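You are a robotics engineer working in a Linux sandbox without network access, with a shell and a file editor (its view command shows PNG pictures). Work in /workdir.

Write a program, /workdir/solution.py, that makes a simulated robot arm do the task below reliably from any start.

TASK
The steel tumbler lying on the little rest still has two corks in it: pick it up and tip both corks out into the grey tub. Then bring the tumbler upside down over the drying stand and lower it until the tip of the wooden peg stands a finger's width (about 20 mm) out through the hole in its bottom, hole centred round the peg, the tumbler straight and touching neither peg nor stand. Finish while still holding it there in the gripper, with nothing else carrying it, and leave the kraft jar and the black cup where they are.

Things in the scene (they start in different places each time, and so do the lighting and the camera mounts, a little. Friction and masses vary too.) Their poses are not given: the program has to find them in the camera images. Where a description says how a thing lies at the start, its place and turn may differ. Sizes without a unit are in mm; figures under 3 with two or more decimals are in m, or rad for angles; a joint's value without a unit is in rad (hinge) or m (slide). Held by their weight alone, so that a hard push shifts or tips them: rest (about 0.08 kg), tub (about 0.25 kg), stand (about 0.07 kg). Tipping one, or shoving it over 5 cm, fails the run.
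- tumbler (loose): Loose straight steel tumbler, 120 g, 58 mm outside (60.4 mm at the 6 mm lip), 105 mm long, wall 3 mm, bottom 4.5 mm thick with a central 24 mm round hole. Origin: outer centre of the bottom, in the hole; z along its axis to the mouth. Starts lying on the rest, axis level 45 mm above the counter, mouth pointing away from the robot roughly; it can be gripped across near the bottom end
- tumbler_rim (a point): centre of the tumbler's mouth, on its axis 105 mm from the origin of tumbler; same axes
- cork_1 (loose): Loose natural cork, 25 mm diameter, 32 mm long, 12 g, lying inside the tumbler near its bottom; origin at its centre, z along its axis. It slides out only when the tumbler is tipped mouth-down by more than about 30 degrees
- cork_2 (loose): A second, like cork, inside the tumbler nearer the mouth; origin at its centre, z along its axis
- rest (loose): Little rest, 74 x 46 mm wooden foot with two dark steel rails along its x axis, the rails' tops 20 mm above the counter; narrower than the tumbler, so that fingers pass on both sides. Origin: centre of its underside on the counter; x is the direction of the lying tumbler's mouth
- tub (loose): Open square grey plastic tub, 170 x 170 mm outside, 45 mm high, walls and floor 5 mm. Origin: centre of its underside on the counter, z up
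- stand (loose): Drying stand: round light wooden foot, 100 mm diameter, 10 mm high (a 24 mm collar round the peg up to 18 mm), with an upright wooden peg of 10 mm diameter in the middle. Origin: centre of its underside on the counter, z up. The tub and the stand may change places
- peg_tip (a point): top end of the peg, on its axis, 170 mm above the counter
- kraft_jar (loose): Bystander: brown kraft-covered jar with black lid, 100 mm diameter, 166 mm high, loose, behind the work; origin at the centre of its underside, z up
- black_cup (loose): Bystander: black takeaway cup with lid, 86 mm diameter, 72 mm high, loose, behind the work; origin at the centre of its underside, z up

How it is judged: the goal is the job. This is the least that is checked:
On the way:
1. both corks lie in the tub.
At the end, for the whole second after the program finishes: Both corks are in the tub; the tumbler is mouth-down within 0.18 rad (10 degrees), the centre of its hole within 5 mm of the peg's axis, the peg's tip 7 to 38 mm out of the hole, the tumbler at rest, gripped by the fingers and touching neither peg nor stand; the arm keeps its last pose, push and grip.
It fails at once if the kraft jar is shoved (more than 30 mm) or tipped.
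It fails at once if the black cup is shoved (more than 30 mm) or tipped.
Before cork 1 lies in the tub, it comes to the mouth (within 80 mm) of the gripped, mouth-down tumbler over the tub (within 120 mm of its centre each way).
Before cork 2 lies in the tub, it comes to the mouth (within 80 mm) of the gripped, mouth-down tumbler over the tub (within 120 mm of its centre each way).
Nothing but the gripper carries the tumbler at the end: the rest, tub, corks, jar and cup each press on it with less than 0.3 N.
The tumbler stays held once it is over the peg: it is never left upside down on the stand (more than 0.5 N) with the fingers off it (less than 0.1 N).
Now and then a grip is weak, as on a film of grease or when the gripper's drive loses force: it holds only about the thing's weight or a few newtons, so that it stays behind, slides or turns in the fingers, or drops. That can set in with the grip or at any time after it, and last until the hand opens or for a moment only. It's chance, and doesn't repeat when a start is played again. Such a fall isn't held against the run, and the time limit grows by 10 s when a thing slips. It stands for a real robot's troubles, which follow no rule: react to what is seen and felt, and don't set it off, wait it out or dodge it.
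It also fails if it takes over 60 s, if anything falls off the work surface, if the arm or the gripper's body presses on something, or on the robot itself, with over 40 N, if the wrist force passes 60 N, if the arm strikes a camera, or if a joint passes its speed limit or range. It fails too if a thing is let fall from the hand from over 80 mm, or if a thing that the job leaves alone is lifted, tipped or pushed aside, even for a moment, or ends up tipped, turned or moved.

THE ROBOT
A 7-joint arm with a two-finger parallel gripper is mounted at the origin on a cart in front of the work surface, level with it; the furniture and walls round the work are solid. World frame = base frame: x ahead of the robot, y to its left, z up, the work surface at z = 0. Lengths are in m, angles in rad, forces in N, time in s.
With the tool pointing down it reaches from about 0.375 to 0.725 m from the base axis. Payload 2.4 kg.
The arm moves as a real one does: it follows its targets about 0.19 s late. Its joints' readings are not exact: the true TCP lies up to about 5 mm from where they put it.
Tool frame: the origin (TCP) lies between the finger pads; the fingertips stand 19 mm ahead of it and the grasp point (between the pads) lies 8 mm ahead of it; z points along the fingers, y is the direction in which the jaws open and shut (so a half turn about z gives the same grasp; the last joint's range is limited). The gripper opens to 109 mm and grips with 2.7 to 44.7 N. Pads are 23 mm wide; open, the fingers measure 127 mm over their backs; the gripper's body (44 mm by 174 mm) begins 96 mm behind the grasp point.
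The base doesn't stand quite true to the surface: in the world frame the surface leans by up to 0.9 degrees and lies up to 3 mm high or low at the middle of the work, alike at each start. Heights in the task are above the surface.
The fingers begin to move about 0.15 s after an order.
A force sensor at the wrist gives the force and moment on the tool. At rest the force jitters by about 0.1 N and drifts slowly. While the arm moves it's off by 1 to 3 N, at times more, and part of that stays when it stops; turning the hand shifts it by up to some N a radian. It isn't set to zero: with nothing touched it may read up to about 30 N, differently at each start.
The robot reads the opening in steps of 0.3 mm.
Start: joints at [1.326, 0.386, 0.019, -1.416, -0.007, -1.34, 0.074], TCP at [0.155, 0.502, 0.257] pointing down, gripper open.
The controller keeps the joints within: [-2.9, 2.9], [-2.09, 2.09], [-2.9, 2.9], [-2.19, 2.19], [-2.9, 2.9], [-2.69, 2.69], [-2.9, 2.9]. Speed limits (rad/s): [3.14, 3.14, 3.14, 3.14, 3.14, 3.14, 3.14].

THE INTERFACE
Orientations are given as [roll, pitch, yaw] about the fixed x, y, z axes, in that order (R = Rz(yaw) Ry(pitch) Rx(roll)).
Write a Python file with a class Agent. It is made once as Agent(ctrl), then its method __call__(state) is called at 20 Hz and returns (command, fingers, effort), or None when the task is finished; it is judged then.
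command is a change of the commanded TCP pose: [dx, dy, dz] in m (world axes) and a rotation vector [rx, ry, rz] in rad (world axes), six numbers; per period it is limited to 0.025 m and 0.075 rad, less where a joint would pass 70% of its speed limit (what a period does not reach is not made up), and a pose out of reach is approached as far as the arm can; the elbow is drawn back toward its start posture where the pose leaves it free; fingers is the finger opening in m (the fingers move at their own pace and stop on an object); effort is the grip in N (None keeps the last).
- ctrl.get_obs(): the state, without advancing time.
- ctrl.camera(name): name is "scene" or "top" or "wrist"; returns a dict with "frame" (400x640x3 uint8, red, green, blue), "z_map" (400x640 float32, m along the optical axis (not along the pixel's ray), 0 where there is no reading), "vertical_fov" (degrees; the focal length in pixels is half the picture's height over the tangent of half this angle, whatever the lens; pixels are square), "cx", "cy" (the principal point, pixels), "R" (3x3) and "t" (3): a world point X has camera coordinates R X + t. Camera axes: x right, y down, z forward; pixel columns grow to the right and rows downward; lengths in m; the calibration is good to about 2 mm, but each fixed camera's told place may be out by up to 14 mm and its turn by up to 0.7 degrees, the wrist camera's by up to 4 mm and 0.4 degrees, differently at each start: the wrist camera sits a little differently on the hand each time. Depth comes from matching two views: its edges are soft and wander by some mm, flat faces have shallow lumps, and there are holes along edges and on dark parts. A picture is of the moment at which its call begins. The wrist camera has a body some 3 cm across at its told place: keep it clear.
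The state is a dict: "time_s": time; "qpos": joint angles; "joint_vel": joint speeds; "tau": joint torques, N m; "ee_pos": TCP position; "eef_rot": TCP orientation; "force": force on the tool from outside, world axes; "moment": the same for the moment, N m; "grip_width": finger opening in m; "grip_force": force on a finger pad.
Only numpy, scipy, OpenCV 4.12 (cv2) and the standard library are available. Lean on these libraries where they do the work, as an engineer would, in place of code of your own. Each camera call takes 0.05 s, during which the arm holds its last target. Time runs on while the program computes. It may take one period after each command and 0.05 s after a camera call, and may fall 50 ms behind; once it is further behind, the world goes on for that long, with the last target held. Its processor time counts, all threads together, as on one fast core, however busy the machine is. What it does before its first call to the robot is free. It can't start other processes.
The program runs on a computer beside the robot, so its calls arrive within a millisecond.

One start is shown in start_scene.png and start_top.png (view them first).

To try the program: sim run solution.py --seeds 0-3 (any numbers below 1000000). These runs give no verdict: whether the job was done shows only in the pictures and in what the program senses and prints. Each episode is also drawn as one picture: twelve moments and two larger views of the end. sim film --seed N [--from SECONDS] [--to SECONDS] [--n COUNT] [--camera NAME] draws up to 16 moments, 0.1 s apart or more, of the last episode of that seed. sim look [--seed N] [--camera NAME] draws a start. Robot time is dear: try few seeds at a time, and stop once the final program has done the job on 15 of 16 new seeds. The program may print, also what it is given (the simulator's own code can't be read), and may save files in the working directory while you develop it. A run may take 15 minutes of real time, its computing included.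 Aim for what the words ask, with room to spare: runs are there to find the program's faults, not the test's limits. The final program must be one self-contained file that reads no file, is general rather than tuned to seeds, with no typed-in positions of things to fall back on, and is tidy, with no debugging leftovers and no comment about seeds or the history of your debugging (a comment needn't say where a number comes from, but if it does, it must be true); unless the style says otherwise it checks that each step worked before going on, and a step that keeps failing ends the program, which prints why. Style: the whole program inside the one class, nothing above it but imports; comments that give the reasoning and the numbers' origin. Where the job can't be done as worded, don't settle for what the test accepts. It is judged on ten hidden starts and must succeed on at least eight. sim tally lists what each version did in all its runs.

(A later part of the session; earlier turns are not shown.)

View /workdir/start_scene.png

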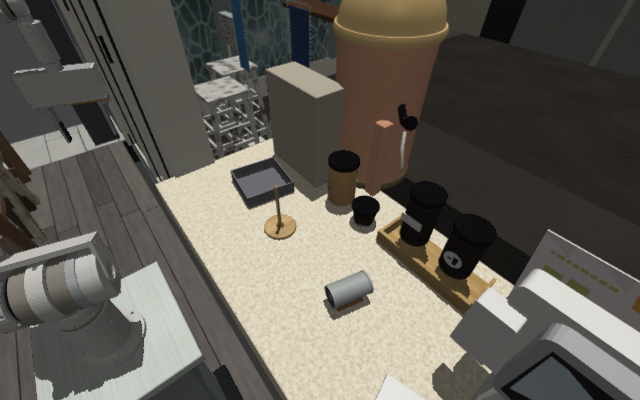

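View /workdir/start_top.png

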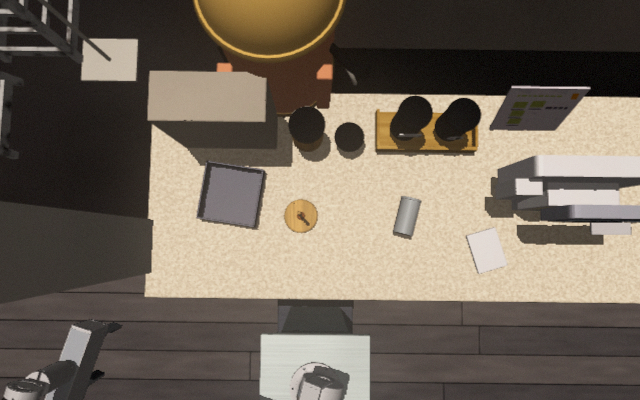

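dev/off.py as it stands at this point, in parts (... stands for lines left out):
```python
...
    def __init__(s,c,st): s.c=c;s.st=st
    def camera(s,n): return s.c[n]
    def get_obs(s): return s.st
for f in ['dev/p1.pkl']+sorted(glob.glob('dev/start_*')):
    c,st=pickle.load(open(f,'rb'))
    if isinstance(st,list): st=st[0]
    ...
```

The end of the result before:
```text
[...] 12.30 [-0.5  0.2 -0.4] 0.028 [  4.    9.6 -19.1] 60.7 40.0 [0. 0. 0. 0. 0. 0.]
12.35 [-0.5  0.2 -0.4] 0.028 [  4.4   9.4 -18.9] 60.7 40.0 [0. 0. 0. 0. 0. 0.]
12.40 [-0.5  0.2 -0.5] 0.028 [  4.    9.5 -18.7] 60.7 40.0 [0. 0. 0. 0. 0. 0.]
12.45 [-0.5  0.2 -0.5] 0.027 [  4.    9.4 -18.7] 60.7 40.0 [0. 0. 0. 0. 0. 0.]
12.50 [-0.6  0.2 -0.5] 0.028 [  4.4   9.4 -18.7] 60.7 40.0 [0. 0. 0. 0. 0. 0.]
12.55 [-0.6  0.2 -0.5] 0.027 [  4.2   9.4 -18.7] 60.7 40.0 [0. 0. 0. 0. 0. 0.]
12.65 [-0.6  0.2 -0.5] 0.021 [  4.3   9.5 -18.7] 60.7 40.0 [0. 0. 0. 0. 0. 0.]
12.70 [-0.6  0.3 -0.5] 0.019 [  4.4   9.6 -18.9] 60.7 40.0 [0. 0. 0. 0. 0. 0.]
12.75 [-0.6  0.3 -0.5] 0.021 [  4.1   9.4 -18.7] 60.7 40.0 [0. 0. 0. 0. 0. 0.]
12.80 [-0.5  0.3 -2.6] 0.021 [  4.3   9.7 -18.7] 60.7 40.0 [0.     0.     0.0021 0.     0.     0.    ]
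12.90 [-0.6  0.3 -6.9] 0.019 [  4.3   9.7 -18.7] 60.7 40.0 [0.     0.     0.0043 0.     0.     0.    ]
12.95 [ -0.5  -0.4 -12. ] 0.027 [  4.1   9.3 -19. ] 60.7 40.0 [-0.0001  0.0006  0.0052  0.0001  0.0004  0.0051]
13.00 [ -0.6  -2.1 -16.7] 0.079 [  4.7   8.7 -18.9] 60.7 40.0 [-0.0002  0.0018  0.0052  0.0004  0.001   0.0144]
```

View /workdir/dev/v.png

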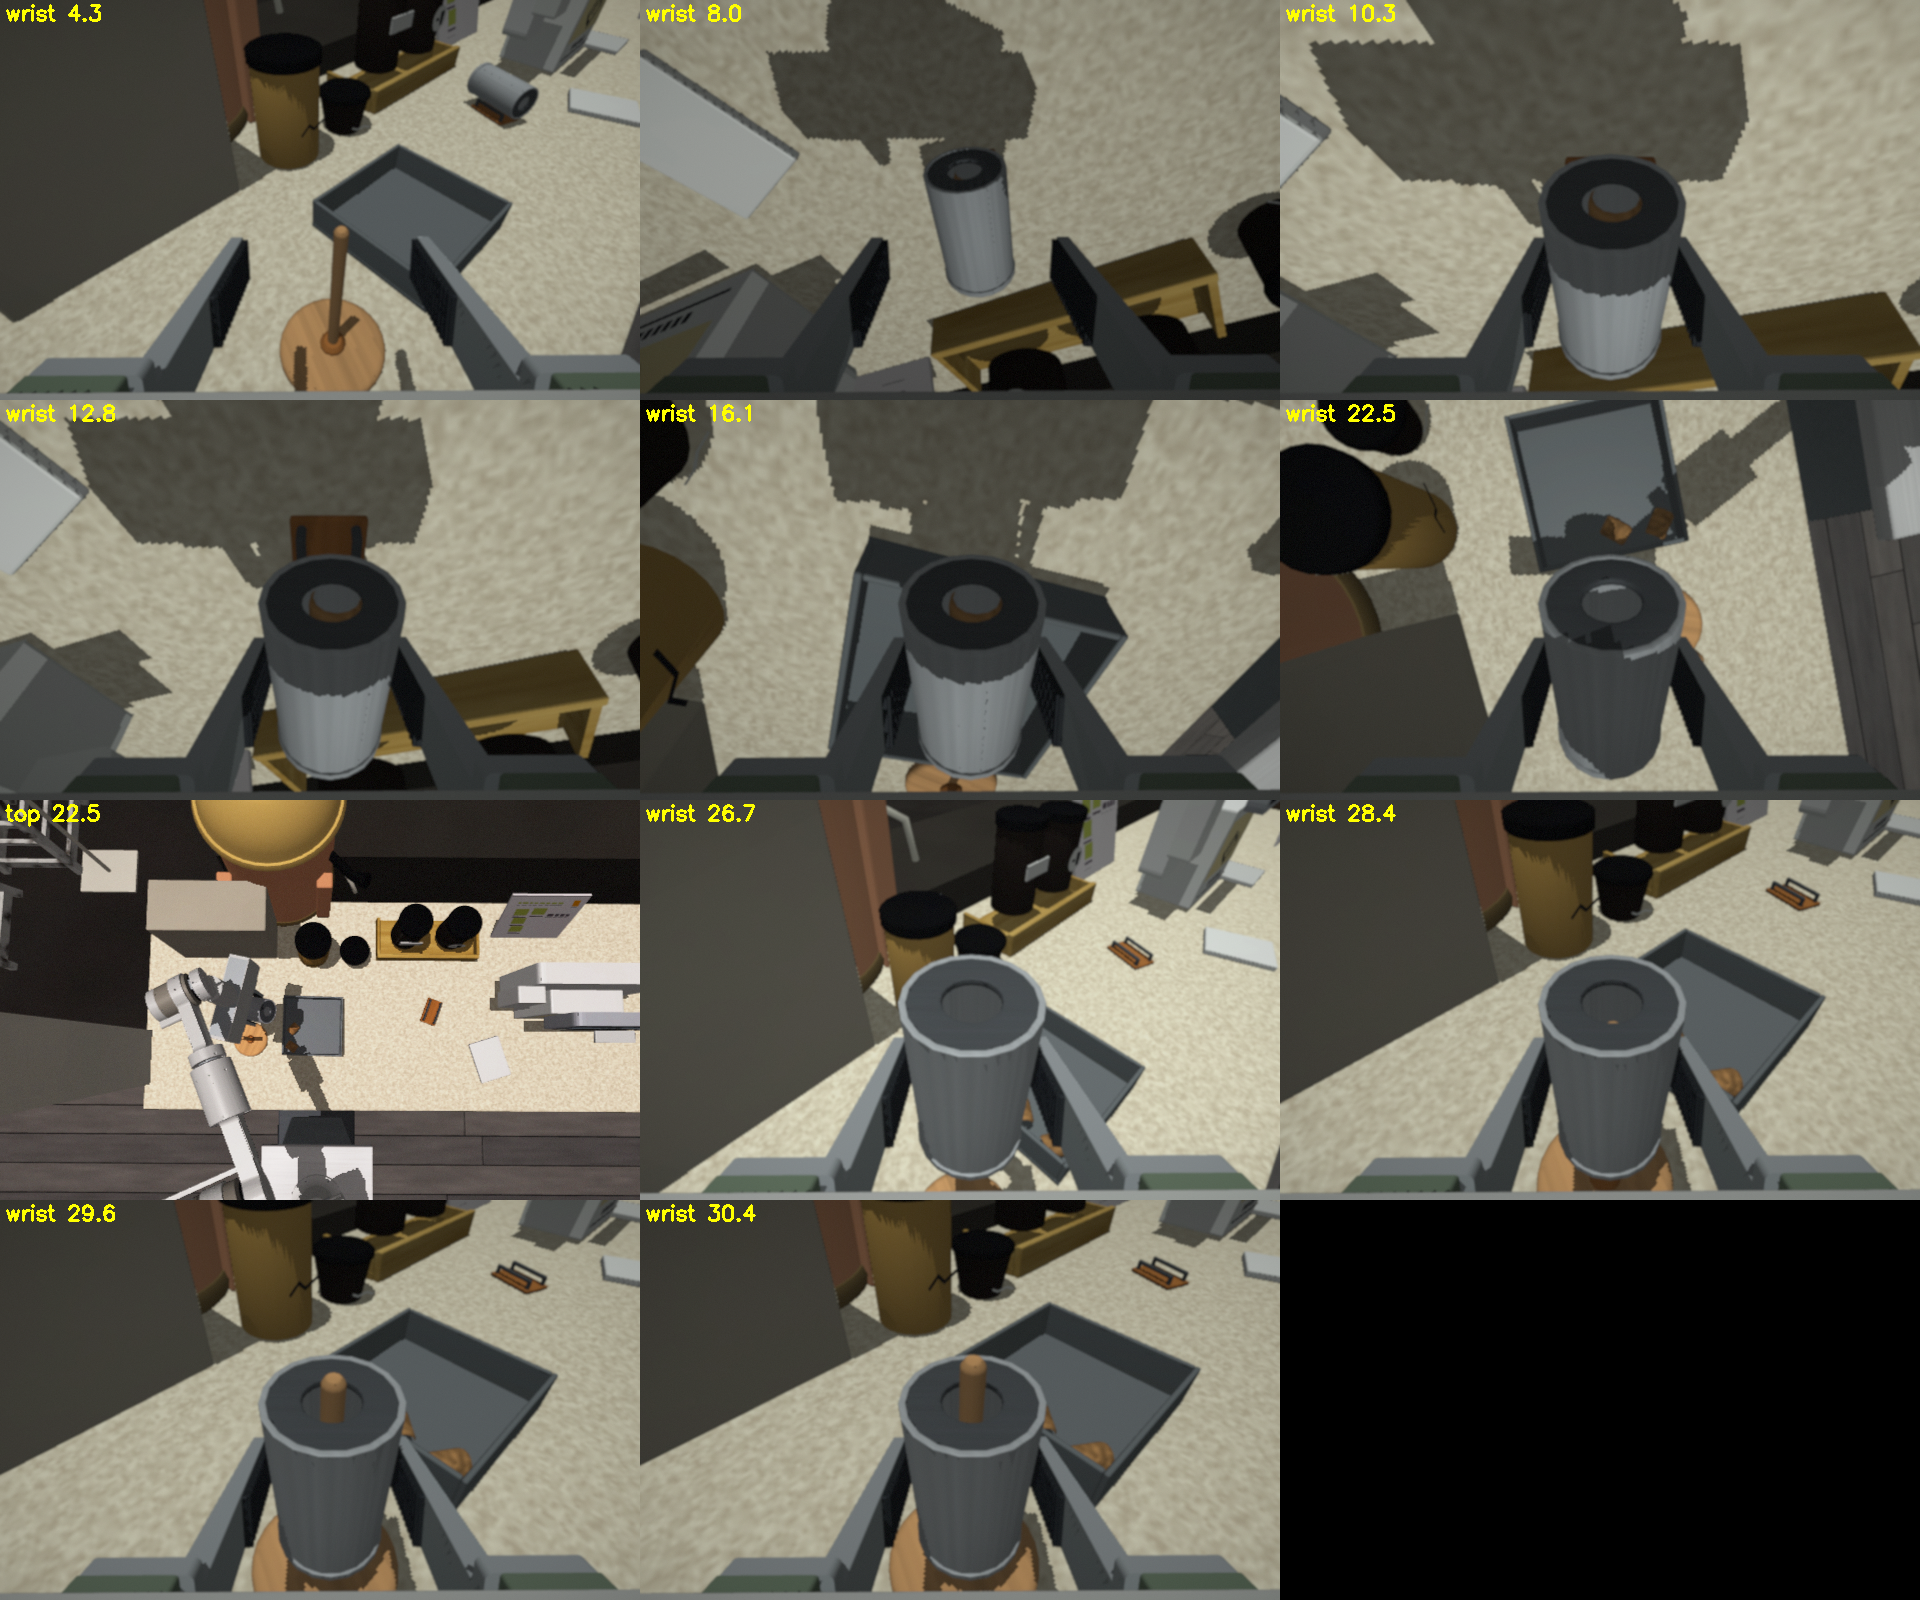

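```bash
cd /workdir && python3 - <<'E'
import pickle,numpy as np
log,_=pickle.load(open('dev/log_269173520.pkl','rb'))
F=np.array([l[0]['force'] for l in log]);d=np.linalg.norm(F-np.median(F,0),axis=1)
for i in np.argsort(-d)[:8]: print(log[i][0]['time_s'],(F[i]-np.median(F,0)).round(1),log[i][0]['grip_force'])
E
python3 - <<'E'
import re
s=open('/workdir/solution.py').read()
def between(a,b,new):
    global s
    i=s.index(a);j=s.index(b,i);s=s[:i]+new+s[j:]
def rep(a,b):
    global s
    assert s.count(a)==1,a; s=s.replace(a,b)
rep('''    class Slipped(Exception):
        """The tumbler has moved in the fingers or has left them."""''','''    class Upset(Exception):
        """A slip or a bump, after which the tumbler has to be taken afresh."""''')
rep('''        self.held = None  # the tumbler in the tool frame while it is gripped
''','''        self.lying = None  # the tumbler in the world while it is not gripped
        self.held = None  # the tumbler in the tool frame while it is gripped
''')
rep('''        self.camera_fix =''','''        self.emptied = False
        self.camera_fix =''')
between("        tumbler = self.survey()","    def survey",'''        self.survey()
        self.choose_attitude()
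        yield from self.measure_peg()
        self.shift = self.tip - np.r_[self.stand, self.PEG_HEIGHT]
        self.lying = self.lying[0] + self.shift, self.lying[1]
        upset = False
        for _ in range(7):
            try:
                if upset:
                    yield from self.recover()
                if self.held is None:
                    yield from self.pick()
                if not self.emptied:
                    yield from self.empty()
                yield from self.thread()
                return
            except self.Upset as why:
                self.say(why)
                upset = True
        raise self.Failed("the tumbler cannot be kept steady in the fingers")

''')
rep('''        self.tip = np.r_[self.stand, self.PEG_HEIGHT]
''','''        self.lying, self.tip = tumbler, np.r_[self.stand, self.PEG_HEIGHT]
        self.find_free_spots(relief)
''')
between("        return tumbler\n\n    def choose_attitude","    def thread",'''
    def choose_attitude(self):
        """Chooses the grip's lean and the heading at the peg. The lean sets the hand's pitch at
        every station, so pick, pour and peg are weighed together, with the turns between them."""
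        plans = []
        headings = np.arange(-2.4, 2.41, 0.2)
        for lean in self.LEANS:
            hold = self.ideal_hold(lean)
            picks, pours = self.grasps(self.lying, lean), self.pours(hold)
            views = [[self.peg_view(h, lean)] for h in headings]
            ends = [[self.over_peg(hold, h, height) for height in (0.13, -self.PEG_OUT)]
                    for h in headings]
            peg, pick, pour_in, pour_out = (headings[:, None, None],
                                            np.array([p[0][3] for p in picks])[:, None],
                                            *np.array([(p[0][3], p[-1][3]) for p in pours]).T)
            turns = (abs(peg - self.pose[3]) + abs(pick - peg) + abs(pour_in - pick)
                     + abs(peg - pour_out))
            costs = (turns / self.TURN_RATE + self.appraise(picks, None)[:, None]
                     + self.appraise(pours, hold)
                     + (self.appraise(views, None) + self.appraise(ends, hold))[:, None, None])
            # More lean gives the camera a squarer view of the hole.
            plans.append((costs.min() - 3 * lean, lean, headings[costs.min((1, 2)).argmin()]))
        _, self.lean, self.peg_heading = min(plans)

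    def measure_peg(self):
        """Looks at the peg with the empty hand, turned as it will be at the end: the errors of
        the joints and of the camera's mount are then the same both times, and cancel."""
        for back in (0.07, 0.10):
            yield from self.travel([[self.peg_view(self.peg_heading, self.lean, back)]], "peg")
            picture = self.look("wrist")
            points = picture["points"][picture["solid"]]
            offset = points - self.tip
            near = (np.hypot(*offset[:, :2].T) < 0.05) & (np.abs(offset[:, 2]) < 0.04)
            near &= self.to_tool(points, picture)[:, 2] > 0.025  # beyond the fingertips
            tip = self.fit_peg(points[near], picture["eye"])
            if tip is not None:
                self.tip = tip
                self.say(f"peg tip at {tip.round(4)}")
                return
        raise self.Failed("the wrist camera does not find the peg")

    def pick(self):
        """Looks at the tumbler from 10 cm off, grips it and lifts it 40 mm."""
        for _ in range(4):
            yield from self.travel(self.grasps(self.lying, self.lean), "tumbler", legs=1)
            before, seen = self.lying, self.refine_tumbler(self.look("wrist"), self.lying)
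            if seen is None:
                yield from self.search(before)
                continue
            self.lying = seen
            if self.is_near(seen, before, 0.03, 0.3):
                break
        else:
            raise self.Failed("no steady sight of the tumbler")
        yield from self.travel(self.grasps(self.lying, self.lean, back=0.06), "grip",
                               cruises=(0.0,), speed=0.15, guard=12.0)
        self.fingers = 0.0
        for _ in range(14):  # 0.15 s to start, then about 0.2 s to close 25 mm
            yield from self.wait(self.PERIOD)
            if self.state["grip_force"] > 0.8 * self.EFFORT:
                break
        yield from self.wait(0.1)
        self.berth = self.middle(self.lying), self.pose[3:], self.lying[1][2]
        self.last_seen, self.lying = self.lying, None
        self.held = self.ideal_hold(self.lean)
        self.measure_hold(give=0.012)
        yield from self.move([self.pose + [0, 0, 0.04, 0, 0, 0]], 0.12)
        self.measure_hold()
        self.say("tumbler lifted")

    def empty(self):
        """Tips the tumbler about its lower lip, just above the tub, and counts the corks."""
        for attempt in range(3):
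            pours = self.pours(self.held, 0.2 * attempt)
            turn_left = np.array([abs(pour[-1][3] - self.peg_heading) for pour in pours])
            pour = yield from self.travel(pours, "tub", legs=1, extra=turn_left / self.TURN_RATE)
            self.measure_hold()
            self.sight_time = np.inf  # corks on the move are better poured out than stopped
            yield from self.move(pour[1:], 0.2, 0.9)
            yield from self.wait(0.3)
            self.measure_hold()
            corks = self.count_corks("top")
            if corks < 2:  # the hand may be hiding them
                headings = np.arange(-2.5, 2.6, 0.5)
                views = [[self.tub_view(h, pitch)] for h in headings for pitch in (0.15, 0.4, 0.65)]
                turns = np.repeat(np.abs(headings - self.peg_heading), 3)
                yield from self.travel(views, "view of the tub", extra=turns / self.TURN_RATE)
                corks = max(self.count_corks("wrist"), self.count_corks("top"))
            self.say(f"{corks} corks seen in the tub")
            if corks >= 2:
                self.emptied = True
                return
        raise self.Failed("both corks are not to be seen in the tub")

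''')
between("        def at(height):","        for _ in range(5):\n            picture = self.measure_hold",'''        def at(height):
            return self.over_peg(self.held, heading, height)

        if self.on_peg(self.last_seen):
            heading = self.pose[3]
            height = max(self.last_seen[0][2] - self.tip[2], -self.PEG_OUT)
        else:
            # The mouth passes 25 mm above the tip, and has 21 mm of play round the peg.
            heading, height = self.peg_heading, self.LENGTH + 0.025
            yield from self.travel([[at(height)]], "peg")
            self.measure_hold()
        if height > 0.015:
            # The hole has only 7 mm of play: stop 10 mm short of the bottom's inner face.
            yield from self.move([at(height), at(0.015)], 0.12)
            self.measure_hold()
        yield from self.move([at(min(height, 0.015)), at(min(height, -0.012))], 0.06)
''')
rep("off < 0.0015 and abs(out - self.PEG_OUT) < 0.003","off < 0.002 and abs(out - self.PEG_OUT) < 0.003")
rep("yield from self.follow(self.timed([at(-self.PEG_OUT)], 0.06))","yield from self.move([at(-self.PEG_OUT)], 0.06)")
between("    def recover","    # ------------------------------------------------------------------ poses",'''    # ------------------------------------------------------------------ after a slip

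    def recover(self):
        """A grip that has given once is not trusted: the tumbler is laid down if it is still
        held, and looked for if it is not. Only on the peg is a sound-looking hold kept."""
        self.sight = None
        if self.held is not None:
            self.held = self.find_hold()
        if self.held is not None:
            if self.on_peg(self.last_seen):
                if (yield from self.hold_is_sound()):
                    return
                # It must not be left on the stand, so it comes off the peg first.
                rise = self.tip[2] + self.LENGTH + 0.02 - self.last_seen[0][2]
                yield from self.move([self.pose + [0, 0, rise, 0, 0, 0]], 0.12)
                self.held = self.find_hold()
        if self.held is not None:
            yield from self.lay_down()
            self.held = self.find_hold()
        last, self.held, self.fingers = self.lying or self.last_seen, None, self.OPENING
        yield from self.wait(0.45)
        if self.middle(last)[2] - self.shift[2] < 0.055:  # too low to have gone far
            self.lying = last
            return
        yield from self.search(last)
        if min(np.linalg.norm((self.middle(t) - self.tip)[:2]) for t in (last, self.lying)) < 0.13:
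            yield from self.measure_peg()  # the fall may have moved the stand

    def hold_is_sound(self):
        """Whether the grip has its force and the tumbler stays put for 0.3 s, with at least the
        pads' half width of it above the TCP and its bottom still facing the camera."""
        before = self.held
        yield from self.wait(0.3)
        self.held = self.find_hold() or before
        bottom, axis = self.held
        return (self.state["grip_force"] > 0.5 * self.EFFORT and self.held is not before
                and self.is_near(self.held, before, 0.0015, 0.03)
                and -bottom @ axis > 0.010 and 0.1 < axis[2] < 0.8 and axis[0] < 0)

    def lay_down(self):
        """Takes the tumbler, level so that corks stay in, to the nearest safe place: where it
        was picked up, or 8 mm (the doubt about the counter's height) above a free spot."""
        centre, axis = self.middle(self.held), self.held[1]
        level = np.clip(-np.arctan2(axis[2], -axis[0]), -0.9, 0.6)
        here = self.middle(self.last_seen)
        spots = self.spots[np.linalg.norm(self.spots - here[:2], axis=1).argsort()[:12]]
        places = [(np.r_[spot, self.RADIUS + 0.008] + self.shift, [self.pose[3] + turn, 0, level])
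                  for spot in spots for turn in (-0.8, 0.0, 0.8)]
        berth, angles, slope = self.berth
        if abs(slope) < 0.2:
            places.append((berth + 0.003 * self.UP, [*angles[:2], level]))
        options = []
        for target, angles in places:
            pose = self.placing(centre, target, angles)
            above = min(0.04, np.linalg.norm((target - here)[:2]))
            options.append([pose + [0, 0, above, 0, 0, 0], pose])
        yield from self.travel(options, "counter", speed=0.22)

    def search(self, last):
        """Rises above where the tumbler was last seen and looks for it with every camera."""
        self.lying, spot = None, self.middle(last)[:2]
        for aside in (0.0, -0.25 * np.sign(spot[1]), 0.15 * np.sign(spot[1])):
            views = []
            for heading in self.pose[3] * np.array([1.0, 0.8, 0.5]):
                behind = 0.05 * np.array([np.cos(heading), np.sin(heading)])
                views += [[np.r_[pull * spot + [0, aside] - behind, 0.26, heading, 0, 0]]
                          for pull in (1.0, 0.85, 1.15)]
            yield from self.travel(views, "search", cruises=(0.24, 0.30))
            for camera in ("wrist", "top", "scene"):
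                points, heights = self.above_counter(self.look(camera))
                if camera == "top":
                    points = points + self.shift
                low = (heights > 0.02) & (heights < 0.13)
                points, heights = points[low], heights[low]
                new = self.clearance(np.c_[points[:, :2], heights + self.shift[2]]) > 0.008
                found = self.find_tumbler(points[new], heights[new], last[1])
                if found is not None:
                    self.lying = found[0] + self.UP * self.shift[2], found[1]
                    self.say(f"tumbler found at {self.middle(self.lying).round(3)}")
                    return
        raise self.Failed("the tumbler is nowhere to be seen")

''')
rep('''    def ideal_hold(''','''    def is_near(self, one, other, distance, angle):
        return (np.linalg.norm(self.middle(one) - self.middle(other)) < distance
                and one[1] @ other[1] > np.cos(angle))

    def on_peg(self, tumbler):
        """Whether the peg is inside the mouth-down tumbler."""
        offset = self.tip - tumbler[0]
        return (tumbler[1][2] < -0.7 and offset @ tumbler[1] < self.LENGTH + 0.005
                and np.linalg.norm(np.cross(offset, tumbler[1])) < self.RADIUS)

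    def ideal_hold(''')
between("    def pour_pose","    def tub_view",'''    def pours(self, held, further=0.0):
        """Ways to tip the tumbler, at every heading, some swinging as they go to miss the walls.
        Corks slide at about 30 degrees: the mouth arrives 11 degrees down and ends at 66. The
        lower lip stays 10 mm above the height of the tub's rim, so that the corks fall softly,
        and 15 mm short of the tub's centre, since they fly on a little."""
        bottom, axis = held
        lip = bottom + self.LENGTH * axis + self.RADIUS * np.array([axis[2], 0.0, -axis[0]])
        bearing = np.arctan2(self.tub[1], self.tub[0])
        start, swing, share = np.meshgrid(bearing + np.arange(-2.8, 2.81, 0.2), (-0.7, 0.0, 0.7),
                                          np.linspace(0, 1, 4), indexing="ij")
        heading = (start + swing * share).ravel()
        pitch = 0.2 + (0.95 + further) * share.ravel() - np.arctan2(axis[2], -axis[0])
        poses = np.c_[self.tub + 0.015 * np.c_[np.cos(heading), np.sin(heading)],
                      np.full(len(heading), self.TUB_HEIGHT + 0.010), heading, 0 * heading, pitch]
        poses[:, :3] += self.shift - self.turn(poses).apply(lip)
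        return poses.reshape(-1, 4, 6)

''')
between("    def timed","        legs = np.diff",'''    def timed(self, poses, speed=0.3, turn_rate=TURN_RATE):
        """One pose per period through these, averaged over 0.35 s so that the accelerations
        stay under 1 m/s^2, a tenth of the weight."""
        poses = np.array(poses)
''')
rep("    PERIOD = 0.05\n","    PERIOD = 0.05\n    TURN_RATE = 1.3  # rad/s, under the 0.075 rad a period allows\n")
rep("return self.timed([rise, fall, *poses], speed)","return self.timed([self.pose, rise, fall, *poses], speed)")
rep("def hand_spheres(self):","def hand_spheres(self, held):")
rep("self.OPENING / 2 if self.held is None","self.OPENING / 2 if held is None")
rep('''        if self.held is not None:
            spheres += [(*(self.held[0] + s * self.held[1]), 0.033)''','''        if held is not None:
            spheres += [(*(held[0] + s * held[1]), 0.033)''')
between("    def rehearse","    # ------------------------------------------------------------------ the hold",'''    def play(self, poses, pull):
        """Imitates the controller along many paths, poses[step, path], from the present joints.
        Returns per step the joints, their origins and axes, the tool's pose and its miss."""
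        turns = self.turn(poses.reshape(-1, 6)).as_matrix().reshape(len(poses), -1, 3, 3)
        joints, record = np.tile(self.state["qpos"], (poses.shape[1], 1)), []
        for pose, turn in zip(poses, turns):
            for step in range(3):
                origins, axes, tcp, tool = self.arm(joints)
                error = np.c_[pose[:, :3] - tcp, 0.5 * np.cross(tool, turn, axis=1).sum(2)]
                columns = np.concatenate([np.cross(axes, tcp[:, None] - origins), axes], 2)
                drift = np.zeros_like(joints)
                if step == 0:
                    drift[:, 2] = pull * (self.start_joints[2] - joints[:, 2])
                left = error - np.einsum("nji,nj->ni", columns, drift)
                gram = columns.transpose(0, 2, 1) @ columns + 1e-4 * np.eye(6)
                change = (columns @ np.linalg.solve(gram, left[..., None]))[..., 0] + drift
                joints = joints + np.clip(change, -0.5, 0.5)
            record.append((joints, origins, axes, tcp, tool, np.linalg.norm(error, axis=1)))
        return [np.array(part) for part in zip(*record)]

    def hazard(self, record, held, from_here):
        """Per path, a penalty in seconds' worth for nearing obstacles or joint limits; 1000 and
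        over means that the path cannot be run."""
        joints, origins, axes, tcp, tool, miss = record
        hand = self.hand_spheres(held)
        wrist, elbow = origins[..., 5, :], origins[..., 4, :]
        hub = tcp - self.LINKS[5][1] * tool[..., 2] + 0.04 * axes[..., 5, :]
        links = [hub] + [wrist + share * (elbow - wrist) for share in (0, 0.2, 0.45, 0.7, 1)]
        centres = np.concatenate([tcp[..., None, :] + hand[:, :3] @ tool.swapaxes(-1, -2),
                                  np.stack(links, 2)], 2)
        radii = np.r_[hand[:, 3], 0.05, 0.05, 0.055, 0.06, 0.065, 0.08]
        # The elbow wanders, so the arm is given a wider berth than the hand.
        berth = np.r_[np.full(len(hand), 0.035), np.full(len(links), 0.07)]
        gaps = np.minimum(self.clearance(centres),
                          np.linalg.norm(centres - self.scene_eye, axis=-1) - 0.06) - radii
        crowding = (np.clip(1 - gaps.min(0) / berth, 0, None) ** 2).sum(1)
        # The counter and the lying tumbler have to be come close to: only touching counts.
        gaps = np.minimum(gaps, centres[..., 2] - self.shift[2] - radii)
        if held is None and self.lying is not None:
            gaps = np.minimum(gaps, self.tumbler_distance(centres, self.lying) - radii)
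        room = self.LIMITS - np.abs(joints)
        least_gap, least_room = -0.004, 0.03
        if from_here:  # what starts too near something may leave it, but not come nearer
            least_gap = np.minimum(least_gap, gaps[0] - 0.006)
            least_room = np.minimum(least_room, room[0] - 0.02)
        blocked = (gaps < least_gap).any((0, 2)) | (room < least_room).any((0, 2))
        cost = 8 * crowding + 15 * np.clip(1 - room.min((0, 2)) / 0.25, 0, None) ** 2
        return cost + 1000.0 * (blocked | (miss.max(0) > 0.02))

    def appraise(self, options, held):
        """The hazard of the poses themselves, whatever the way to them, with the elbow settled."""
        options = np.array(options).swapaxes(0, 1)
        lead_in = np.linspace(self.pose, options[0], 12)
        record = self.play(np.concatenate([lead_in, options[:1], options[:1], options]), 0.8)
        cost = self.hazard([part[-len(options):] for part in record], held, from_here=False)
        return cost + 5 * np.abs(options[-1, :, 4])  # level jaws are preferred

    def rehearse(self, paths, samples=36):
        """The seconds each path takes plus its hazard, and a penalty for joints that would near
        the 2.2 rad/s at which the controller starts to cut commands short."""
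        periods = np.array([len(path) for path in paths])
        poses = np.stack([path[np.linspace(0, len(path) - 1, samples).astype(int)]
                          for path in paths], 1)
        record = self.play(poses, np.minimum(self.ELBOW_PULL * periods / samples, 1.0))
        seconds = periods * self.PERIOD
        fastest = np.abs(record[0][3:] - record[0][:-3]).max((0, 2)) * samples / 3 / seconds
        return (seconds + self.hazard(record, self.held, from_here=True)
                + 10 * np.clip(fastest - 1.9, 0, None) + 5 * np.abs(poses[-1, :, 4]))

    def travel(self, options, goal, legs=None, extra=0.0, speed=0.3, guard=25.0,
               cruises=(0.0, 0.13, 0.18, 0.23, 0.27, 0.32)):
        """Rehearses the ten likeliest options (each a list of poses) at every cruising height,
        and runs the first `legs` poses of the best one. Returns that option."""
        self.state = self.ctrl.get_obs()
        options, extra = np.array(options), np.broadcast_to(extra, len(options))
        if len(options) > 10:
            turns = np.abs(options[:, 0, 3] - self.pose[3]) / self.TURN_RATE
            likely = np.argsort(self.appraise(options, self.held) + turns + extra)[:10]
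            options, extra = options[likely], extra[likely]
        paths = [self.route(option, cruise, speed) for cruise in cruises for option in options]
        costs = self.rehearse(paths).reshape(len(cruises), -1) + extra
        level, best = np.unravel_index(costs.argmin(), costs.shape)
        if costs.min() >= 1000:
            raise self.Failed(f"no clear way to the {goal}")
        yield from self.follow(self.route(options[best][:legs], cruises[level], speed), guard)
        return options[best]

    # ------------------------------------------------------------------ moving

    def send(self, change):
        yield change, self.fingers, self.EFFORT
        if self.sight is not None:
            self.watch_hold()

    def wait(self, seconds):
        for _ in range(round(seconds / self.PERIOD)):
            yield from self.send(np.zeros(6))

    def step_to(self, pose):
        twist = (self.turn(pose) * self.turn(self.pose).inv()).as_rotvec()
        change, self.pose = np.r_[pose[:3] - self.pose[:3], twist], pose
        yield from self.send(change)

    def move(self, poses, speed, turn_rate=TURN_RATE):
        yield from self.follow(self.timed([self.pose, *poses], speed, turn_rate))

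    def follow(self, path, guard=25.0):
        """Runs a path, backing off if the wrist feels a bump; then waits out the arm's lag and
        makes up what the arm fell short by. At rest the TCP wanders by about 1 mm."""
        force = self.state["force"].copy()
        path = [*path, *[path[-1]] * 6]
        for i, pose in enumerate(path):
            yield from self.step_to(pose)
            if np.linalg.norm(self.state["force"] - force) > guard:
                for earlier in path[:i][::-1][:16]:
                    yield from self.step_to(earlier)
                raise self.Upset("the hand has bumped into something")
        for _ in range(8):
            actual = Rotation.from_euler("xyz", self.state["eef_rot"])
            short = np.r_[self.pose[:3] - self.state["ee_pos"],
                          (self.turn(self.pose) * actual.inv()).as_rotvec()]
            excess = max(np.linalg.norm(short[:3]) / 0.002, np.linalg.norm(short[3:]) / 0.008)
            if excess < 1:
                return
            yield from self.send(0.8 * short / max(1.0, excess / 8))
            yield from self.wait(0.3)
        raise self.Failed("the arm does not reach its pose")

''')
between("    def watch_hold","    # ------------------------------------------------------------------ seeing",'''    def jaws_are_full(self):
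        return self.state["grip_width"] > 2 * self.RADIUS - 0.005

    def watch_hold(self):
        """Feels for the tumbler every period, and compares its depth image every 0.4 s."""
        if not self.jaws_are_full():
            raise self.Upset("the tumbler has left the fingers")
        if self.state["grip_force"] < 0.3 * self.EFFORT:
            raise self.Upset("the grip has lost its force")
        if self.state["time_s"] - self.sight_time > 0.4:
            self.sight_time = self.state["time_s"]
            mask, before = self.sight
            now = self.ctrl.camera("wrist")["z_map"][mask]
            if np.mean(np.abs(now - before)[now > 0] > 0.003) > 0.15:
                self.measure_hold()

    def between_fingers(self, picture):
        local = self.to_tool(picture["points"], picture)
        return local, picture["solid"] & (np.abs(local[..., 1]) < 0.024) & (local[..., 2] > -0.08)

    def measure_hold(self, give=0.003):
        """Measures how the tumbler sits in the fingers (repeatable to 0.5 mm), and objects if
        it has moved by more than `give`. Returns the picture."""
        picture = self.look("wrist")
        local, mask = self.between_fingers(picture)
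        mask[mask] = self.tumbler_distance(local[mask], self.held) < 0.012
        held, share = self.fit_tumbler(local[mask], self.held)
        if share < 0.6 or not self.is_near(held, self.held, give, 20 * give):
            raise self.Upset("the tumbler has moved in the fingers")
        self.held, self.last_seen = held, self.to_world(held, picture)
        mask[mask] = np.abs(self.tumbler_distance(local[mask], held)) < 0.002
        self.sight, self.sight_time = (mask, picture["z_map"][mask]), self.state["time_s"]
        return picture

    def find_hold(self):
        """The tumbler in the fingers however far it has slid or turned, or None if it is gone."""
        if not self.jaws_are_full():
            return None
        picture = self.look("wrist")
        local, mask = self.between_fingers(picture)
        points = local[mask & (np.linalg.norm(local, axis=-1) < 0.11)][::5]
        best, most = None, 400
        for angle in (0.0, -0.6, 0.6):
            held = tuple(Rotation.from_rotvec([0, angle, 0]).apply(np.array(self.held)))
            for reach in (0.04, 0.01):
                held, _ = self.fit_tumbler(points[self.tumbler_distance(points, held) < reach], held)
            count = np.sum(np.abs(self.tumbler_distance(points, held)) < 0.002)
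            if count > most:
                best, most = held, 1.1 * count
        if best is not None:
            self.last_seen = self.to_world(best, picture)
        return best

''')
rep('''    def map_obstacles''','''    def find_free_spots(self, relief):
        """Places in easy reach where the tumbler could lie, whichever way it points."""
        busy = cv2.medianBlur(relief, 3) > 0.008
        room = ndimage.distance_transform_edt(~busy, sampling=self.CELL)[::10, ::10]
        spots = self.place_of(10 * np.argwhere(room > 0.075))
        reach = np.linalg.norm(spots, axis=1)
        # 0.1 m in from the map's near edge, which is about where the counter ends.
        self.spots = spots[(reach > 0.44) & (reach < 0.7) & (spots[:, 0] > self.CORNER[0] + 0.1)]

    def map_obstacles''')
rep("blobs = (self.rasterise(cloud, cloud[:, 2]) > 0).astype(np.uint8)","blobs = ndimage.binary_fill_holes(self.rasterise(cloud, cloud[:, 2]) > 0).astype(np.uint8)")
i=s.index("    def count_corks")
s=s[:i]+'''    def count_corks(self, camera):
        """The corks this camera sees in the tub: raised patches warmer in colour than its floor."""
        picture = self.look(camera)
        points, heights = self.above_counter(picture)
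        centre = self.tub + (self.shift[:2] if camera == "wrist" else 0)
        c, s = np.cos(self.tub_turn), np.sin(self.tub_turn)
        spread = np.abs((points[:, :2] - centre) @ [[c, -s], [s, c]]).max(1)
        warmth = self.warmth(picture["colours"])
        floor = (spread < 0.07) & (heights < 0.012)
        if floor.sum() < 100:
            return 0
        cork = (spread < self.TUB_HALF - 0.003) & (heights > 0.016) & (heights < 0.06)
        cork &= warmth > np.median(warmth[floor]) + 0.15
        labels, count = ndimage.label(self.rasterise(points[cork], heights[cork]) > 0)
        corks = 0
        for label in range(1, count + 1):
            cells = np.argwhere(labels == label).astype(np.float32)
            # One cork spans 41 mm at most; two side by side span 50 mm or more.
            if len(cells) * self.CELL ** 2 > 0.0002:
                corks += 1 if 2 * cv2.minEnclosingCircle(cells)[1] * self.CELL < 0.046 else 2
        return corks
'''
open('/workdir/solution.py','w').write(s)
E
cat > dev/mock.py <<'E'
# kinematic mock: real starts (and re-shuffled layouts), perfect perception, imitated controller
import sys,glob,pickle,time,io,contextlib;sys.path.insert(0,'.')
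import numpy as np
from scipy.spatial.transform import Rotation as Ro
from solution import Agent
np.set_printoptions(precision=2,suppress=True,linewidth=170)
class C:
    def __init__(s,c,st): s.c=c;s.st=st
    def camera(s,n): return s.c[n]
    def get_obs(s): return s.st
class M(Agent):
    rng=None
    def say(s,t): s.notes.append(str(t))
    def survey(s):
        Agent.survey(s)
        if s.rng is None: return
        r=s.rng;P,H=s.above_counter(s.look('top'))
        keep=(P[:,0]>.70)&~((abs(P[:,1]+.03)<.13)&(P[:,0]<.83))|(P[:,1]>.465)|(P[:,1]<-.45)
        P,H=P[keep],H[keep]
        while 1:
            a=np.r_[r.uniform(.44,.60),r.uniform(-.05,.17)];b=np.r_[r.uniform(.45,.59),r.uniform(.2,.37)]
            tub,st=(a,b) if r.random()<.5 else (b,a)
            if r.random()<.1: tub=np.r_[r.uniform(.55,.66),r.uniform(-.1,0)]
            t=np.r_[r.uniform(.44,.61),r.uniform(-.38,-.11)];y=r.uniform(-.35,.35)
            jar=np.r_[r.uniform(.58,.76),r.uniform(-.1,.15)];cup=np.r_[r.uniform(.58,.75),r.uniform(-.25,0)]
            if r.random()<.6: jar=np.r_[.75,0.02]
            O=[(tub,.1),(st,.06),(t,.055),(jar,.06),(cup,.05)]
            if np.hypot(*t)>.52 and st[1]<.32 and all(np.linalg.norm(O[i][0]-O[j][0])>O[i][1]+O[j][1]+.02 for i in range(5) for j in range(i)) and np.linalg.norm(jar-st)>.19: break
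        g=np.mgrid[-.09:.09:.003,-.09:.09:.003].reshape(2,-1).T
        for c,rad,h in((jar,.05,.166),(cup,.043,.072),(tub,1,0)):
            q=g[np.hypot(*g.T)<rad]+c;P=np.vstack([P,np.c_[q,0*q[:,0]]]);H=np.r_[H,np.full(len(q),h)]
        s.tub,s.stand,s.tub_turn=tub,st,0.;s.tip=np.r_[st,.17];ax=np.array([np.cos(y),np.sin(y),0]);s.lying=(np.r_[t,.045]-ax*.0525,ax)
        s.map_obstacles(P,H);s.notes=['tub %s st %s t %s %.2f jar %s'%(tub,st,t,y,jar)]
    def fit_peg(s,*a): return s.tip
    def refine_tumbler(s,p,g): return g
    def watch_hold(s): pass
    def count_corks(s,c): s.cc=getattr(s,'cc',0)+1; return 0 if s.cc==1 else 2
    def look(s,n):
        if not hasattr(s,'cache'): s.cache={}
        if n not in s.cache: s.cache[n]=Agent.look(s,n)
        p=s.cache[n];p['tcp']=s.state['ee_pos'];p['tool']=Ro.from_euler('xyz',s.state['eef_rot']).as_matrix();return p
    def measure_hold(s,**k):
        p=s.look('wrist');s.last_seen=s.to_world(s.held,p);return p
    def rehearse(s,*a,**k):
        c=Agent.rehearse(s,*a,**k);s.costs.append(round(float(c.min()),1));return c
def one(f,seed):
    c,st=pickle.load(open(f,'rb'))
    if isinstance(st,list): st=st[0]
    ct=C(c,st);a=M(ct);a.notes=[];a.costs=[];a.rng=None if seed is None else np.random.default_rng(seed)
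    q=st['qpos'].copy();q0=q.copy();_,_,p,R=a.arm(q[None]);p,R=p[0],R[0];t=0;room=9;gap=9;gapl=9;sp=0
    while 1:
        r=a(ct.st)
        if r is None: break
        d=r[0];p=p+d[:3];R=Ro.from_rotvec(d[3:]).as_matrix()@R;qo=q
        for it in range(2):
            O,A,pp,RR=[x[0] for x in a.arm(q[None])];J=np.c_[np.cross(A,pp-O),A].T;Ji=np.linalg.pinv(J)
            q=q+Ji@np.r_[p-pp,Ro.from_matrix(R@RR.T).as_rotvec()]+(it==0)*.035*(np.eye(7)-Ji@J)[:,2]*(q0[2]-q[2])
        t+=.05;room=min(room,(a.LIMITS-abs(q)).min());sp=max(sp,abs(q-qo).max()*20)
        h=a.hand_spheres(a.held);gap=min(gap,(a.clearance(pp+h[6:,:3]@RR.T)-h[6:,3])[:11].min())
        L=np.array([pp-.32*RR[:,2]+.04*A[5]]+[O[5]+u*(O[4]-O[5]) for u in(0,.2,.45,.7,1)]);gapl=min(gapl,(a.clearance(L)-[.05,.05,.055,.06,.065,.08]).min())
        ct.st=dict(st,time_s=t,qpos=q,ee_pos=p,eef_rot=Ro.from_matrix(R).as_euler('xyz'),grip_force=40.,grip_width=.06)
    return '%s %s t %.1f lean %.2f h %.1f room %.2f sp %.1f gap %.3f %.3f %s | %s'%(seed,a.notes[-1][:40],t,a.lean,a.peg_heading,room,sp,gap,gapl,a.costs,a.notes[0])
if __name__=='__main__':
    from multiprocessing import Pool
    F=['dev/p1.pkl']+sorted(glob.glob('dev/start_*'))
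    jobs=[(f,None) for f in F]+[(F[0],i) for i in range(int(sys.argv[1]))]
    for l in Pool(4).starmap(one,jobs): print(l)
E
export OMP_NUM_THREADS=1 OPENBLAS_NUM_THREADS=1; time python3 dev/mock.py 40
```

```text
12.45 [-1.3  0.5  8.1] 39.99996531754732
12.35 [-0.7  0.3  6.3] 39.99982662498951
12.5 [-0.5  0.6  6.3] 40.00002924352884
12.3 [-0.5  0.7  5.4] 39.99989937990904
18.0083 [-2.7  4.2 -0.2] 40.00002410262823
12.25 [-0.1  0.5  4.2] 39.999847020953894
16.5083 [-2.4 -2.9 -1.7] 39.99961830675602
1.85 [ 0.4 -0.3  3.9] 0.0
None done t 18.3 lean 0.35 h 1.6 room 0.10 sp 2.5 gap 0.052 0.079 [11.3, 9.7, 4.9, 2.8, 1.1, 5.9] | tumbler [ 0.49 -0.31  0.04], tub [0.5  0.01], stand [0.46 0.2 ]
None giving up: no clear way to the peg t 18.1 lean 0.35 h 1.4 room 0.08 sp 4.2 gap 0.042 0.032 [7.3, 29.9, 1.0, 8.9, 3.2, 1029.6] | tumbler [ 0.46 -0.21  0.05], tub [0.5  0.33], stand [0.5 0.1]
None done t 21.7 lean 0.50 h 1.4 room 0.24 sp 4.1 gap 0.027 0.058 [8.2, 13.7, 1.5, 3.1, 1.1, 29.0] | tumbler [ 0.48 -0.39  0.04], tub [0.5  0.08], stand [0.53 0.3 ]
None done t 24.6 lean 0.35 h 1.2 room 0.19 sp 6.4 gap 0.030 0.028 [7.0, 24.8, 1.8, 11.3, 3.8, 51.3] | tumbler [ 0.45 -0.27  0.04], tub [0.52 0.34], stand [0.56 0.04]
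None giving up: no clear way to the peg t 18.9 lean 0.20 h 1.8 room 0.03 sp 4.9 gap 0.013 0.007 [11.7, 35.3, 1.6, 38.7, 6.5, 1028.2] | tumbler [ 0.51 -0.22  0.04], tub [0.47 0.37], stand [0.46 0.17]
None done t 22.5 lean 0.50 h 1.2 room 0.16 sp 5.1 gap 0.043 0.064 [6.0, 25.0, 2.8, 2.3, 1.1, 37.3] | tumbler [ 0.48 -0.23  0.04], tub [0.53 0.02], stand [0.55 0.23]
None giving up: no clear way to the tumbler t 2.7 lean 0.20 h 1.6 room 0.34 sp 2.8 gap 0.042 0.058 [14.1, 1020.8] | tumbler [ 0.55 -0.18  0.05], tub [ 0.48 -0.02], stand [0.49 0.28]
None done t 22.4 lean 0.50 h 1.2 room 0.06 sp 4.9 gap 0.007 0.060 [7.8, 33.1, 7.9, 4.6, 1.1, 23.7] | tumbler [ 0.39 -0.28  0.04], tub [ 0.65 -0.06], stand [0.52 0.31]
None done t 23.9 lean 0.35 h 1.6 room 0.12 sp 3.3 gap 0.003 0.017 [9.1, 28.4, 11.3, 24.0, 1.2, 5.5] | tumbler [ 0.48 -0.13  0.04], tub [0.58 0.34], stand [0.44 0.12]
None done t 18.9 lean 0.50 h 1.4 room 0.02 sp 2.3 gap 0.044 0.065 [6.0, 16.5, 17.4, 15.4, 1.1, 6.3] | tumbler [ 0.53 -0.21  0.04], tub [ 0.46 -0.04], stand [0.5  0.29]
None done t 18.6 lean 0.20 h 1.4 room 0.06 sp 2.4 gap 0.021 0.046 [9.8, 13.0, 7.8, 4.0, 1.1, 7.4] | tumbler [ 0.42 -0.25  0.04], tub [0.54 0.02], stand [0.57 0.23]
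None giving up: no clear way to the view of t t 16.5 lean 0.50 h 1.4 room 0.20 sp 2.6 gap 0.028 0.007 [6.2, 12.2, 1.5, 14.4, 1106.1] | tumbler [ 0.42 -0.35  0.05], tub [0.56 0.33], stand [0.46 0.07]
0 done t 23.2 lean 0.50 h 1.2 room 0.21 sp 4.7 gap 0.027 0.030 [8.9, 15.8, 1.0, 8.2, 3.9, 32.9] | tub [0.53 0.29] st [0.46 0.01] t [ 0.49 -0.27] 0.22 jar [0.75 0.02]
1 done t 22.8 lean 0.50 h 1.6 room 0.16 sp 4.4 gap 0.057 0.075 [6.4, 13.1, 3.7, 2.4, 1.1, 33.6] | tub [0.49 0.05] st [0.47 0.27] t [ 0.57 -0.3 ] -0.01 jar [0.75 0.02]
2 done t 25.1 lean 0.35 h 1.4 room 0.19 sp 3.3 gap 0.038 0.058 [9.8, 17.9, 1.0, 6.2, 1.1, 5.7] | tub [0.56 0.22] st [0.48 0.02] t [ 0.47 -0.37] -0.16 jar [0.7  0.04]
3 done t 21.8 lean 0.50 h 1.2 room 0.20 sp 5.6 gap 0.037 0.069 [6.6, 18.3, 1.0, 2.4, 1.1, 46.3] | tub [0.45 0.  ] st [0.56 0.3 ] t [ 0.52 -0.34] 0.16 jar [0.75 0.02]
4 giving up: no clear way to the tumbler t 2.2 lean 0.35 h 1.4 room 0.22 sp 2.9 gap 0.050 0.074 [9.7, 1036.4] | tub [0.49 0.09] st [0.53 0.3 ] t [ 0.45 -0.28] -0.01 jar [0.75 0.02]
5 done t 22.5 lean 0.35 h 1.6 room 0.11 sp 4.7 gap 0.053 0.074 [8.4, 27.7, 1.1, 2.5, 1.1, 34.7] | tub [ 0.55 -0.05] st [0.52 0.27] t [ 0.58 -0.29] -0.25 jar [0.75 0.02]
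6 done t 25.0 lean 0.35 h 1.4 room 0.19 sp 3.8 gap 0.018 0.026 [12.4, 15.8, 1.7, 12.1, 1.5, 25.9] | tub [0.54 0.35] st [0.45 0.02] t [ 0.51 -0.34] 0.13 jar [0.75 0.02]
7 done t 23.0 lean 0.50 h 1.2 room 0.19 sp 5.9 gap 0.031 0.036 [7.1, 14.2, 1.0, 4.0, 1.7, 42.3] | tub [0.48 0.26] st [0.47 0.03] t [ 0.5  -0.31] 0.32 jar [0.66 0.15]
8 done t 22.8 lean 0.50 h 1.2 room 0.19 sp 5.5 gap 0.067 0.058 [6.4, 17.6, 1.0, 4.4, 1.6, 39.4] | tub [0.47 0.27] st [0.48 0.05] t [ 0.52 -0.21] 0.31 jar [0.75 0.02]
9 done t 24.9 lean 0.35 h 2.0 room 0.26 sp 3.3 gap 0.024 0.033 [8.6, 16.5, 1.0, 9.1, 1.2, 18.0] | tub [0.53 0.33] st [0.46 0.15] t [ 0.58 -0.21] 0.01 jar [0.75 0.02]
10 done t 23.3 lean 0.50 h 1.2 room 0.21 sp 4.7 gap 0.046 0.049 [5.9, 14.1, 1.1, 4.7, 1.6, 32.5] | tub [0.51 0.27] st [ 0.49 -0.02] t [ 0.55 -0.35] -0.19 jar [0.72 0.15]
11 done t 25.3 lean 0.20 h 1.6 room 0.10 sp 4.8 gap 0.040 0.040 [10.3, 31.3, 1.9, 8.0, 1.1, 5.8] | tub [0.54 0.29] st [0.46 0.12] t [ 0.61 -0.32] 0.04 jar [ 0.67 -0.01]
12 done t 21.5 lean 0.50 h 1.4 room 0.24 sp 3.6 gap 0.057 0.074 [6.6, 15.4, 1.0, 4.6, 1.1, 23.8] | tub [0.52 0.02] st [0.53 0.23] t [ 0.56 -0.23] 0.27 jar [0.75 0.02]
13 done t 24.9 lean 0.35 h 1.4 room 0.15 sp 5.3 gap 0.039 0.025 [7.1, 25.9, 2.4, 10.4, 1.5, 47.2] | tub [0.5  0.33] st [0.52 0.15] t [ 0.52 -0.19] 0.24 jar [0.75 0.02]
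14 giving up: no clear way to the view of t t 14.1 lean 0.50 h -1.8 room 0.30 sp 1.7 gap 0.002 0.028 [4.0, 2.6, 1.0, 19.8, 1097.0] | tub [0.58 0.33] st [ 0.47 -0.04] t [ 0.6  -0.29] 0.18 jar [0.75 0.02]
15 done t 22.7 lean 0.50 h 1.6 room 0.19 sp 4.1 gap 0.050 0.072 [6.8, 18.1, 1.0, 2.9, 1.1, 27.1] | tub [0.48 0.13] st [0.49 0.31] t [ 0.5  -0.33] -0.17 jar [0.75 0.02]
16 giving up: no clear way to the view of t t 14.4 lean 0.50 h -1.2 room 0.22 sp 1.6 gap 0.019 0.007 [3.3, 3.7, 1.9, 16.8, 1119.1] | tub [0.56 0.34] st [0.51 0.01] t [ 0.55 -0.36] 0.26 jar [0.75 0.02]
17 done t 21.7 lean 0.35 h 1.4 room 0.03 sp 5.9 gap 0.049 0.071 [9.7, 37.1, 6.8, 2.4, 1.1, 47.5] | tub [ 0.57 -0.04] st [0.53 0.3 ] t [ 0.47 -0.26] 0.05 jar [0.75 0.02]
18 done t 22.6 lean 0.50 h 1.2 room 0.13 sp 6.0 gap 0.037 0.070 [3.9, 28.3, 1.0, 2.8, 1.1, 51.6] | tub [0.47 0.04] st [0.55 0.32] t [ 0.45 -0.37] -0.26 jar [0.75 0.02]
19 done t 23.6 lean 0.50 h 1.2 room 0.13 sp 4.8 gap 0.047 0.077 [5.1, 19.8, 5.1, 4.5, 1.6, 33.0] | tub [0.49 0.25] st [0.5  0.06] t [ 0.44 -0.28] -0.01 jar [ 0.71 -0.04]
20 done t 25.0 lean 0.35 h 1.4 room 0.17 sp 8.3 gap 0.023 0.055 [11.8, 15.9, 1.1, 9.2, 2.2, 59.1] | tub [0.49 0.3 ] st [0.46 0.03] t [ 0.57 -0.33] 0.17 jar [0.75 0.02]
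21 done t 23.0 lean 0.35 h 1.8 room 0.04 sp 5.0 gap 0.051 0.069 [8.8, 29.6, 10.9, 2.5, 1.1, 37.5] | tub [0.48 0.  ] st [0.48 0.3 ] t [ 0.55 -0.31] -0.17 jar [0.75 0.02]
22 done t 18.3 lean 0.35 h 1.6 room 0.05 sp 2.3 gap 0.041 0.070 [8.0, 14.4, 10.8, 6.1, 1.1, 6.1] | tub [0.57 0.07] st [0.53 0.27] t [ 0.59 -0.18] -0.06 jar [0.75 0.02]
23 done t 24.7 lean 0.35 h 1.6 room 0.23 sp 4.0 gap 0.007 0.014 [4.5, 19.0, 1.0, 27.3, 1.1, 5.8] | tub [0.57 0.36] st [0.54 0.12] t [ 0.52 -0.32] -0.24 jar [0.75 0.02]
24 done t 18.6 lean 0.20 h 1.4 room 0.16 sp 2.4 gap 0.043 0.061 [10.5, 6.4, 3.9, 2.3, 1.1, 6.3] | tub [0.51 0.05] st [0.58 0.3 ] t [ 0.5  -0.18] -0.22 jar [0.75 0.02]
25 done t 18.8 lean 0.35 h 1.4 room 0.17 sp 2.6 gap 0.019 0.078 [9.5, 4.5, 2.3, 5.2, 1.1, 6.5] | tub [ 0.47 -0.05] st [0.48 0.26] t [ 0.61 -0.17] -0.27 jar [0.62 0.09]
26 done t 25.2 lean 0.20 h 1.6 room 0.19 sp 5.3 gap 0.018 0.041 [8.0, 29.5, 1.0, 11.2, 1.2, 5.7] | tub [0.58 0.29] st [0.51 0.11] t [ 0.6  -0.24] 0.21 jar [0.72 0.08]
27 done t 25.3 lean 0.20 h 1.8 room 0.17 sp 3.3 gap 0.014 0.060 [8.3, 21.3, 2.2, 11.7, 1.2, 5.8] | tub [0.59 0.27] st [0.46 0.07] t [ 0.52 -0.37] 0.08 jar [0.71 0.  ]
28 done t 24.5 lean 0.20 h 1.6 room 0.05 sp 3.2 gap 0.030 0.034 [10.5, 26.9, 3.8, 8.2, 1.1, 6.0] | tub [0.57 0.3 ] st [0.46 0.13] t [ 0.46 -0.34] 0.23 jar [ 0.68 -0.01]
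29 done t 21.9 lean 0.50 h 1.4 room 0.21 sp 4.5 gap 0.041 0.074 [6.9, 11.8, 1.0, 2.5, 1.2, 35.3] | tub [0.51 0.02] st [0.52 0.22] t [ 0.53 -0.34] 0.33 jar [0.75 0.02]
30 done t 21.7 lean 0.50 h 1.2 room 0.24 sp 4.1 gap 0.043 0.072 [3.3, 13.7, 1.1, 2.7, 1.1, 31.8] | tub [0.49 0.03] st [0.58 0.21] t [ 0.59 -0.32] 0.30 jar [0.75 0.02]
31 giving up: no clear way to the peg t 18.8 lean 0.35 h 1.2 room 0.13 sp 4.0 gap 0.026 0.030 [12.7, 25.0, 1.0, 13.5, 3.4, 1035.2] | tub [0.45 0.34] st [0.49 0.02] t [ 0.55 -0.22] 0.11 jar [0.76 0.04]
32 giving up: no clear way to the tumbler t 3.1 lean 0.20 h 1.6 room 0.32 sp 2.5 gap 0.067 0.080 [9.2, 1037.2] | tub [0.56 0.37] st [0.49 0.12] t [ 0.45 -0.34] -0.29 jar [0.75 0.02]
33 done t 19.7 lean 0.20 h 1.6 room 0.23 sp 2.4 gap 0.009 0.053 [9.1, 4.2, 2.7, 11.1, 6.9, 5.7] | tub [0.58 0.28] st [0.47 0.03] t [ 0.55 -0.14] -0.32 jar [0.68 0.12]
34 done t 18.4 lean 0.20 h 1.6 room 0.04 sp 2.5 gap 0.050 0.045 [9.0, 15.4, 9.7, 5.4, 1.1, 6.1] | tub [0.48 0.12] st [0.54 0.3 ] t [ 0.52 -0.21] -0.19 jar [0.75 0.02]
35 done t 24.9 lean 0.20 h 1.8 room 0.16 sp 3.3 gap 0.037 0.045 [9.0, 18.2, 1.1, 6.3, 2.0, 6.2] | tub [0.53 0.28] st [0.45 0.03] t [ 0.61 -0.34] 0.06 jar [ 0.69 -0.  ]
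36 done t 18.8 lean 0.20 h 1.4 room 0.10 sp 2.3 gap 0.035 0.040 [8.3, 9.8, 5.3, 2.7, 1.1, 6.1] | tub [0.48 0.02] st [0.59 0.24] t [ 0.5  -0.23] -0.28 jar [0.75 0.02]
37 done t 22.6 lean 0.50 h 1.6 room 0.22 sp 3.6 gap 0.034 0.075 [8.7, 16.1, 1.0, 2.7, 1.1, 24.8] | tub [0.55 0.1 ] st [0.46 0.32] t [ 0.61 -0.36] -0.22 jar [0.75 0.02]
38 giving up: no clear way to the peg t 19.7 lean 0.35 h 1.4 room 0.11 sp 4.2 gap 0.025 0.033 [4.9, 22.2, 1.0, 16.5, 2.2, 1026.1] | tub [0.48 0.34] st [0.5  0.04] t [ 0.55 -0.33] -0.26 jar [0.75 0.02]
39 giving up: no clear way to the peg t 17.7 lean 0.50 h 1.2 room 0.24 sp 2.8 gap 0.038 0.042 [3.7, 14.8, 1.0, 4.2, 1.2, 1041.3] | tub [0.47 0.25] st [0.52 0.07] t [ 0.47 -0.32] 0.31 jar [0.75 0.02]

real	0m25.523s
user	1m23.652s
sys	0m1.919s
```

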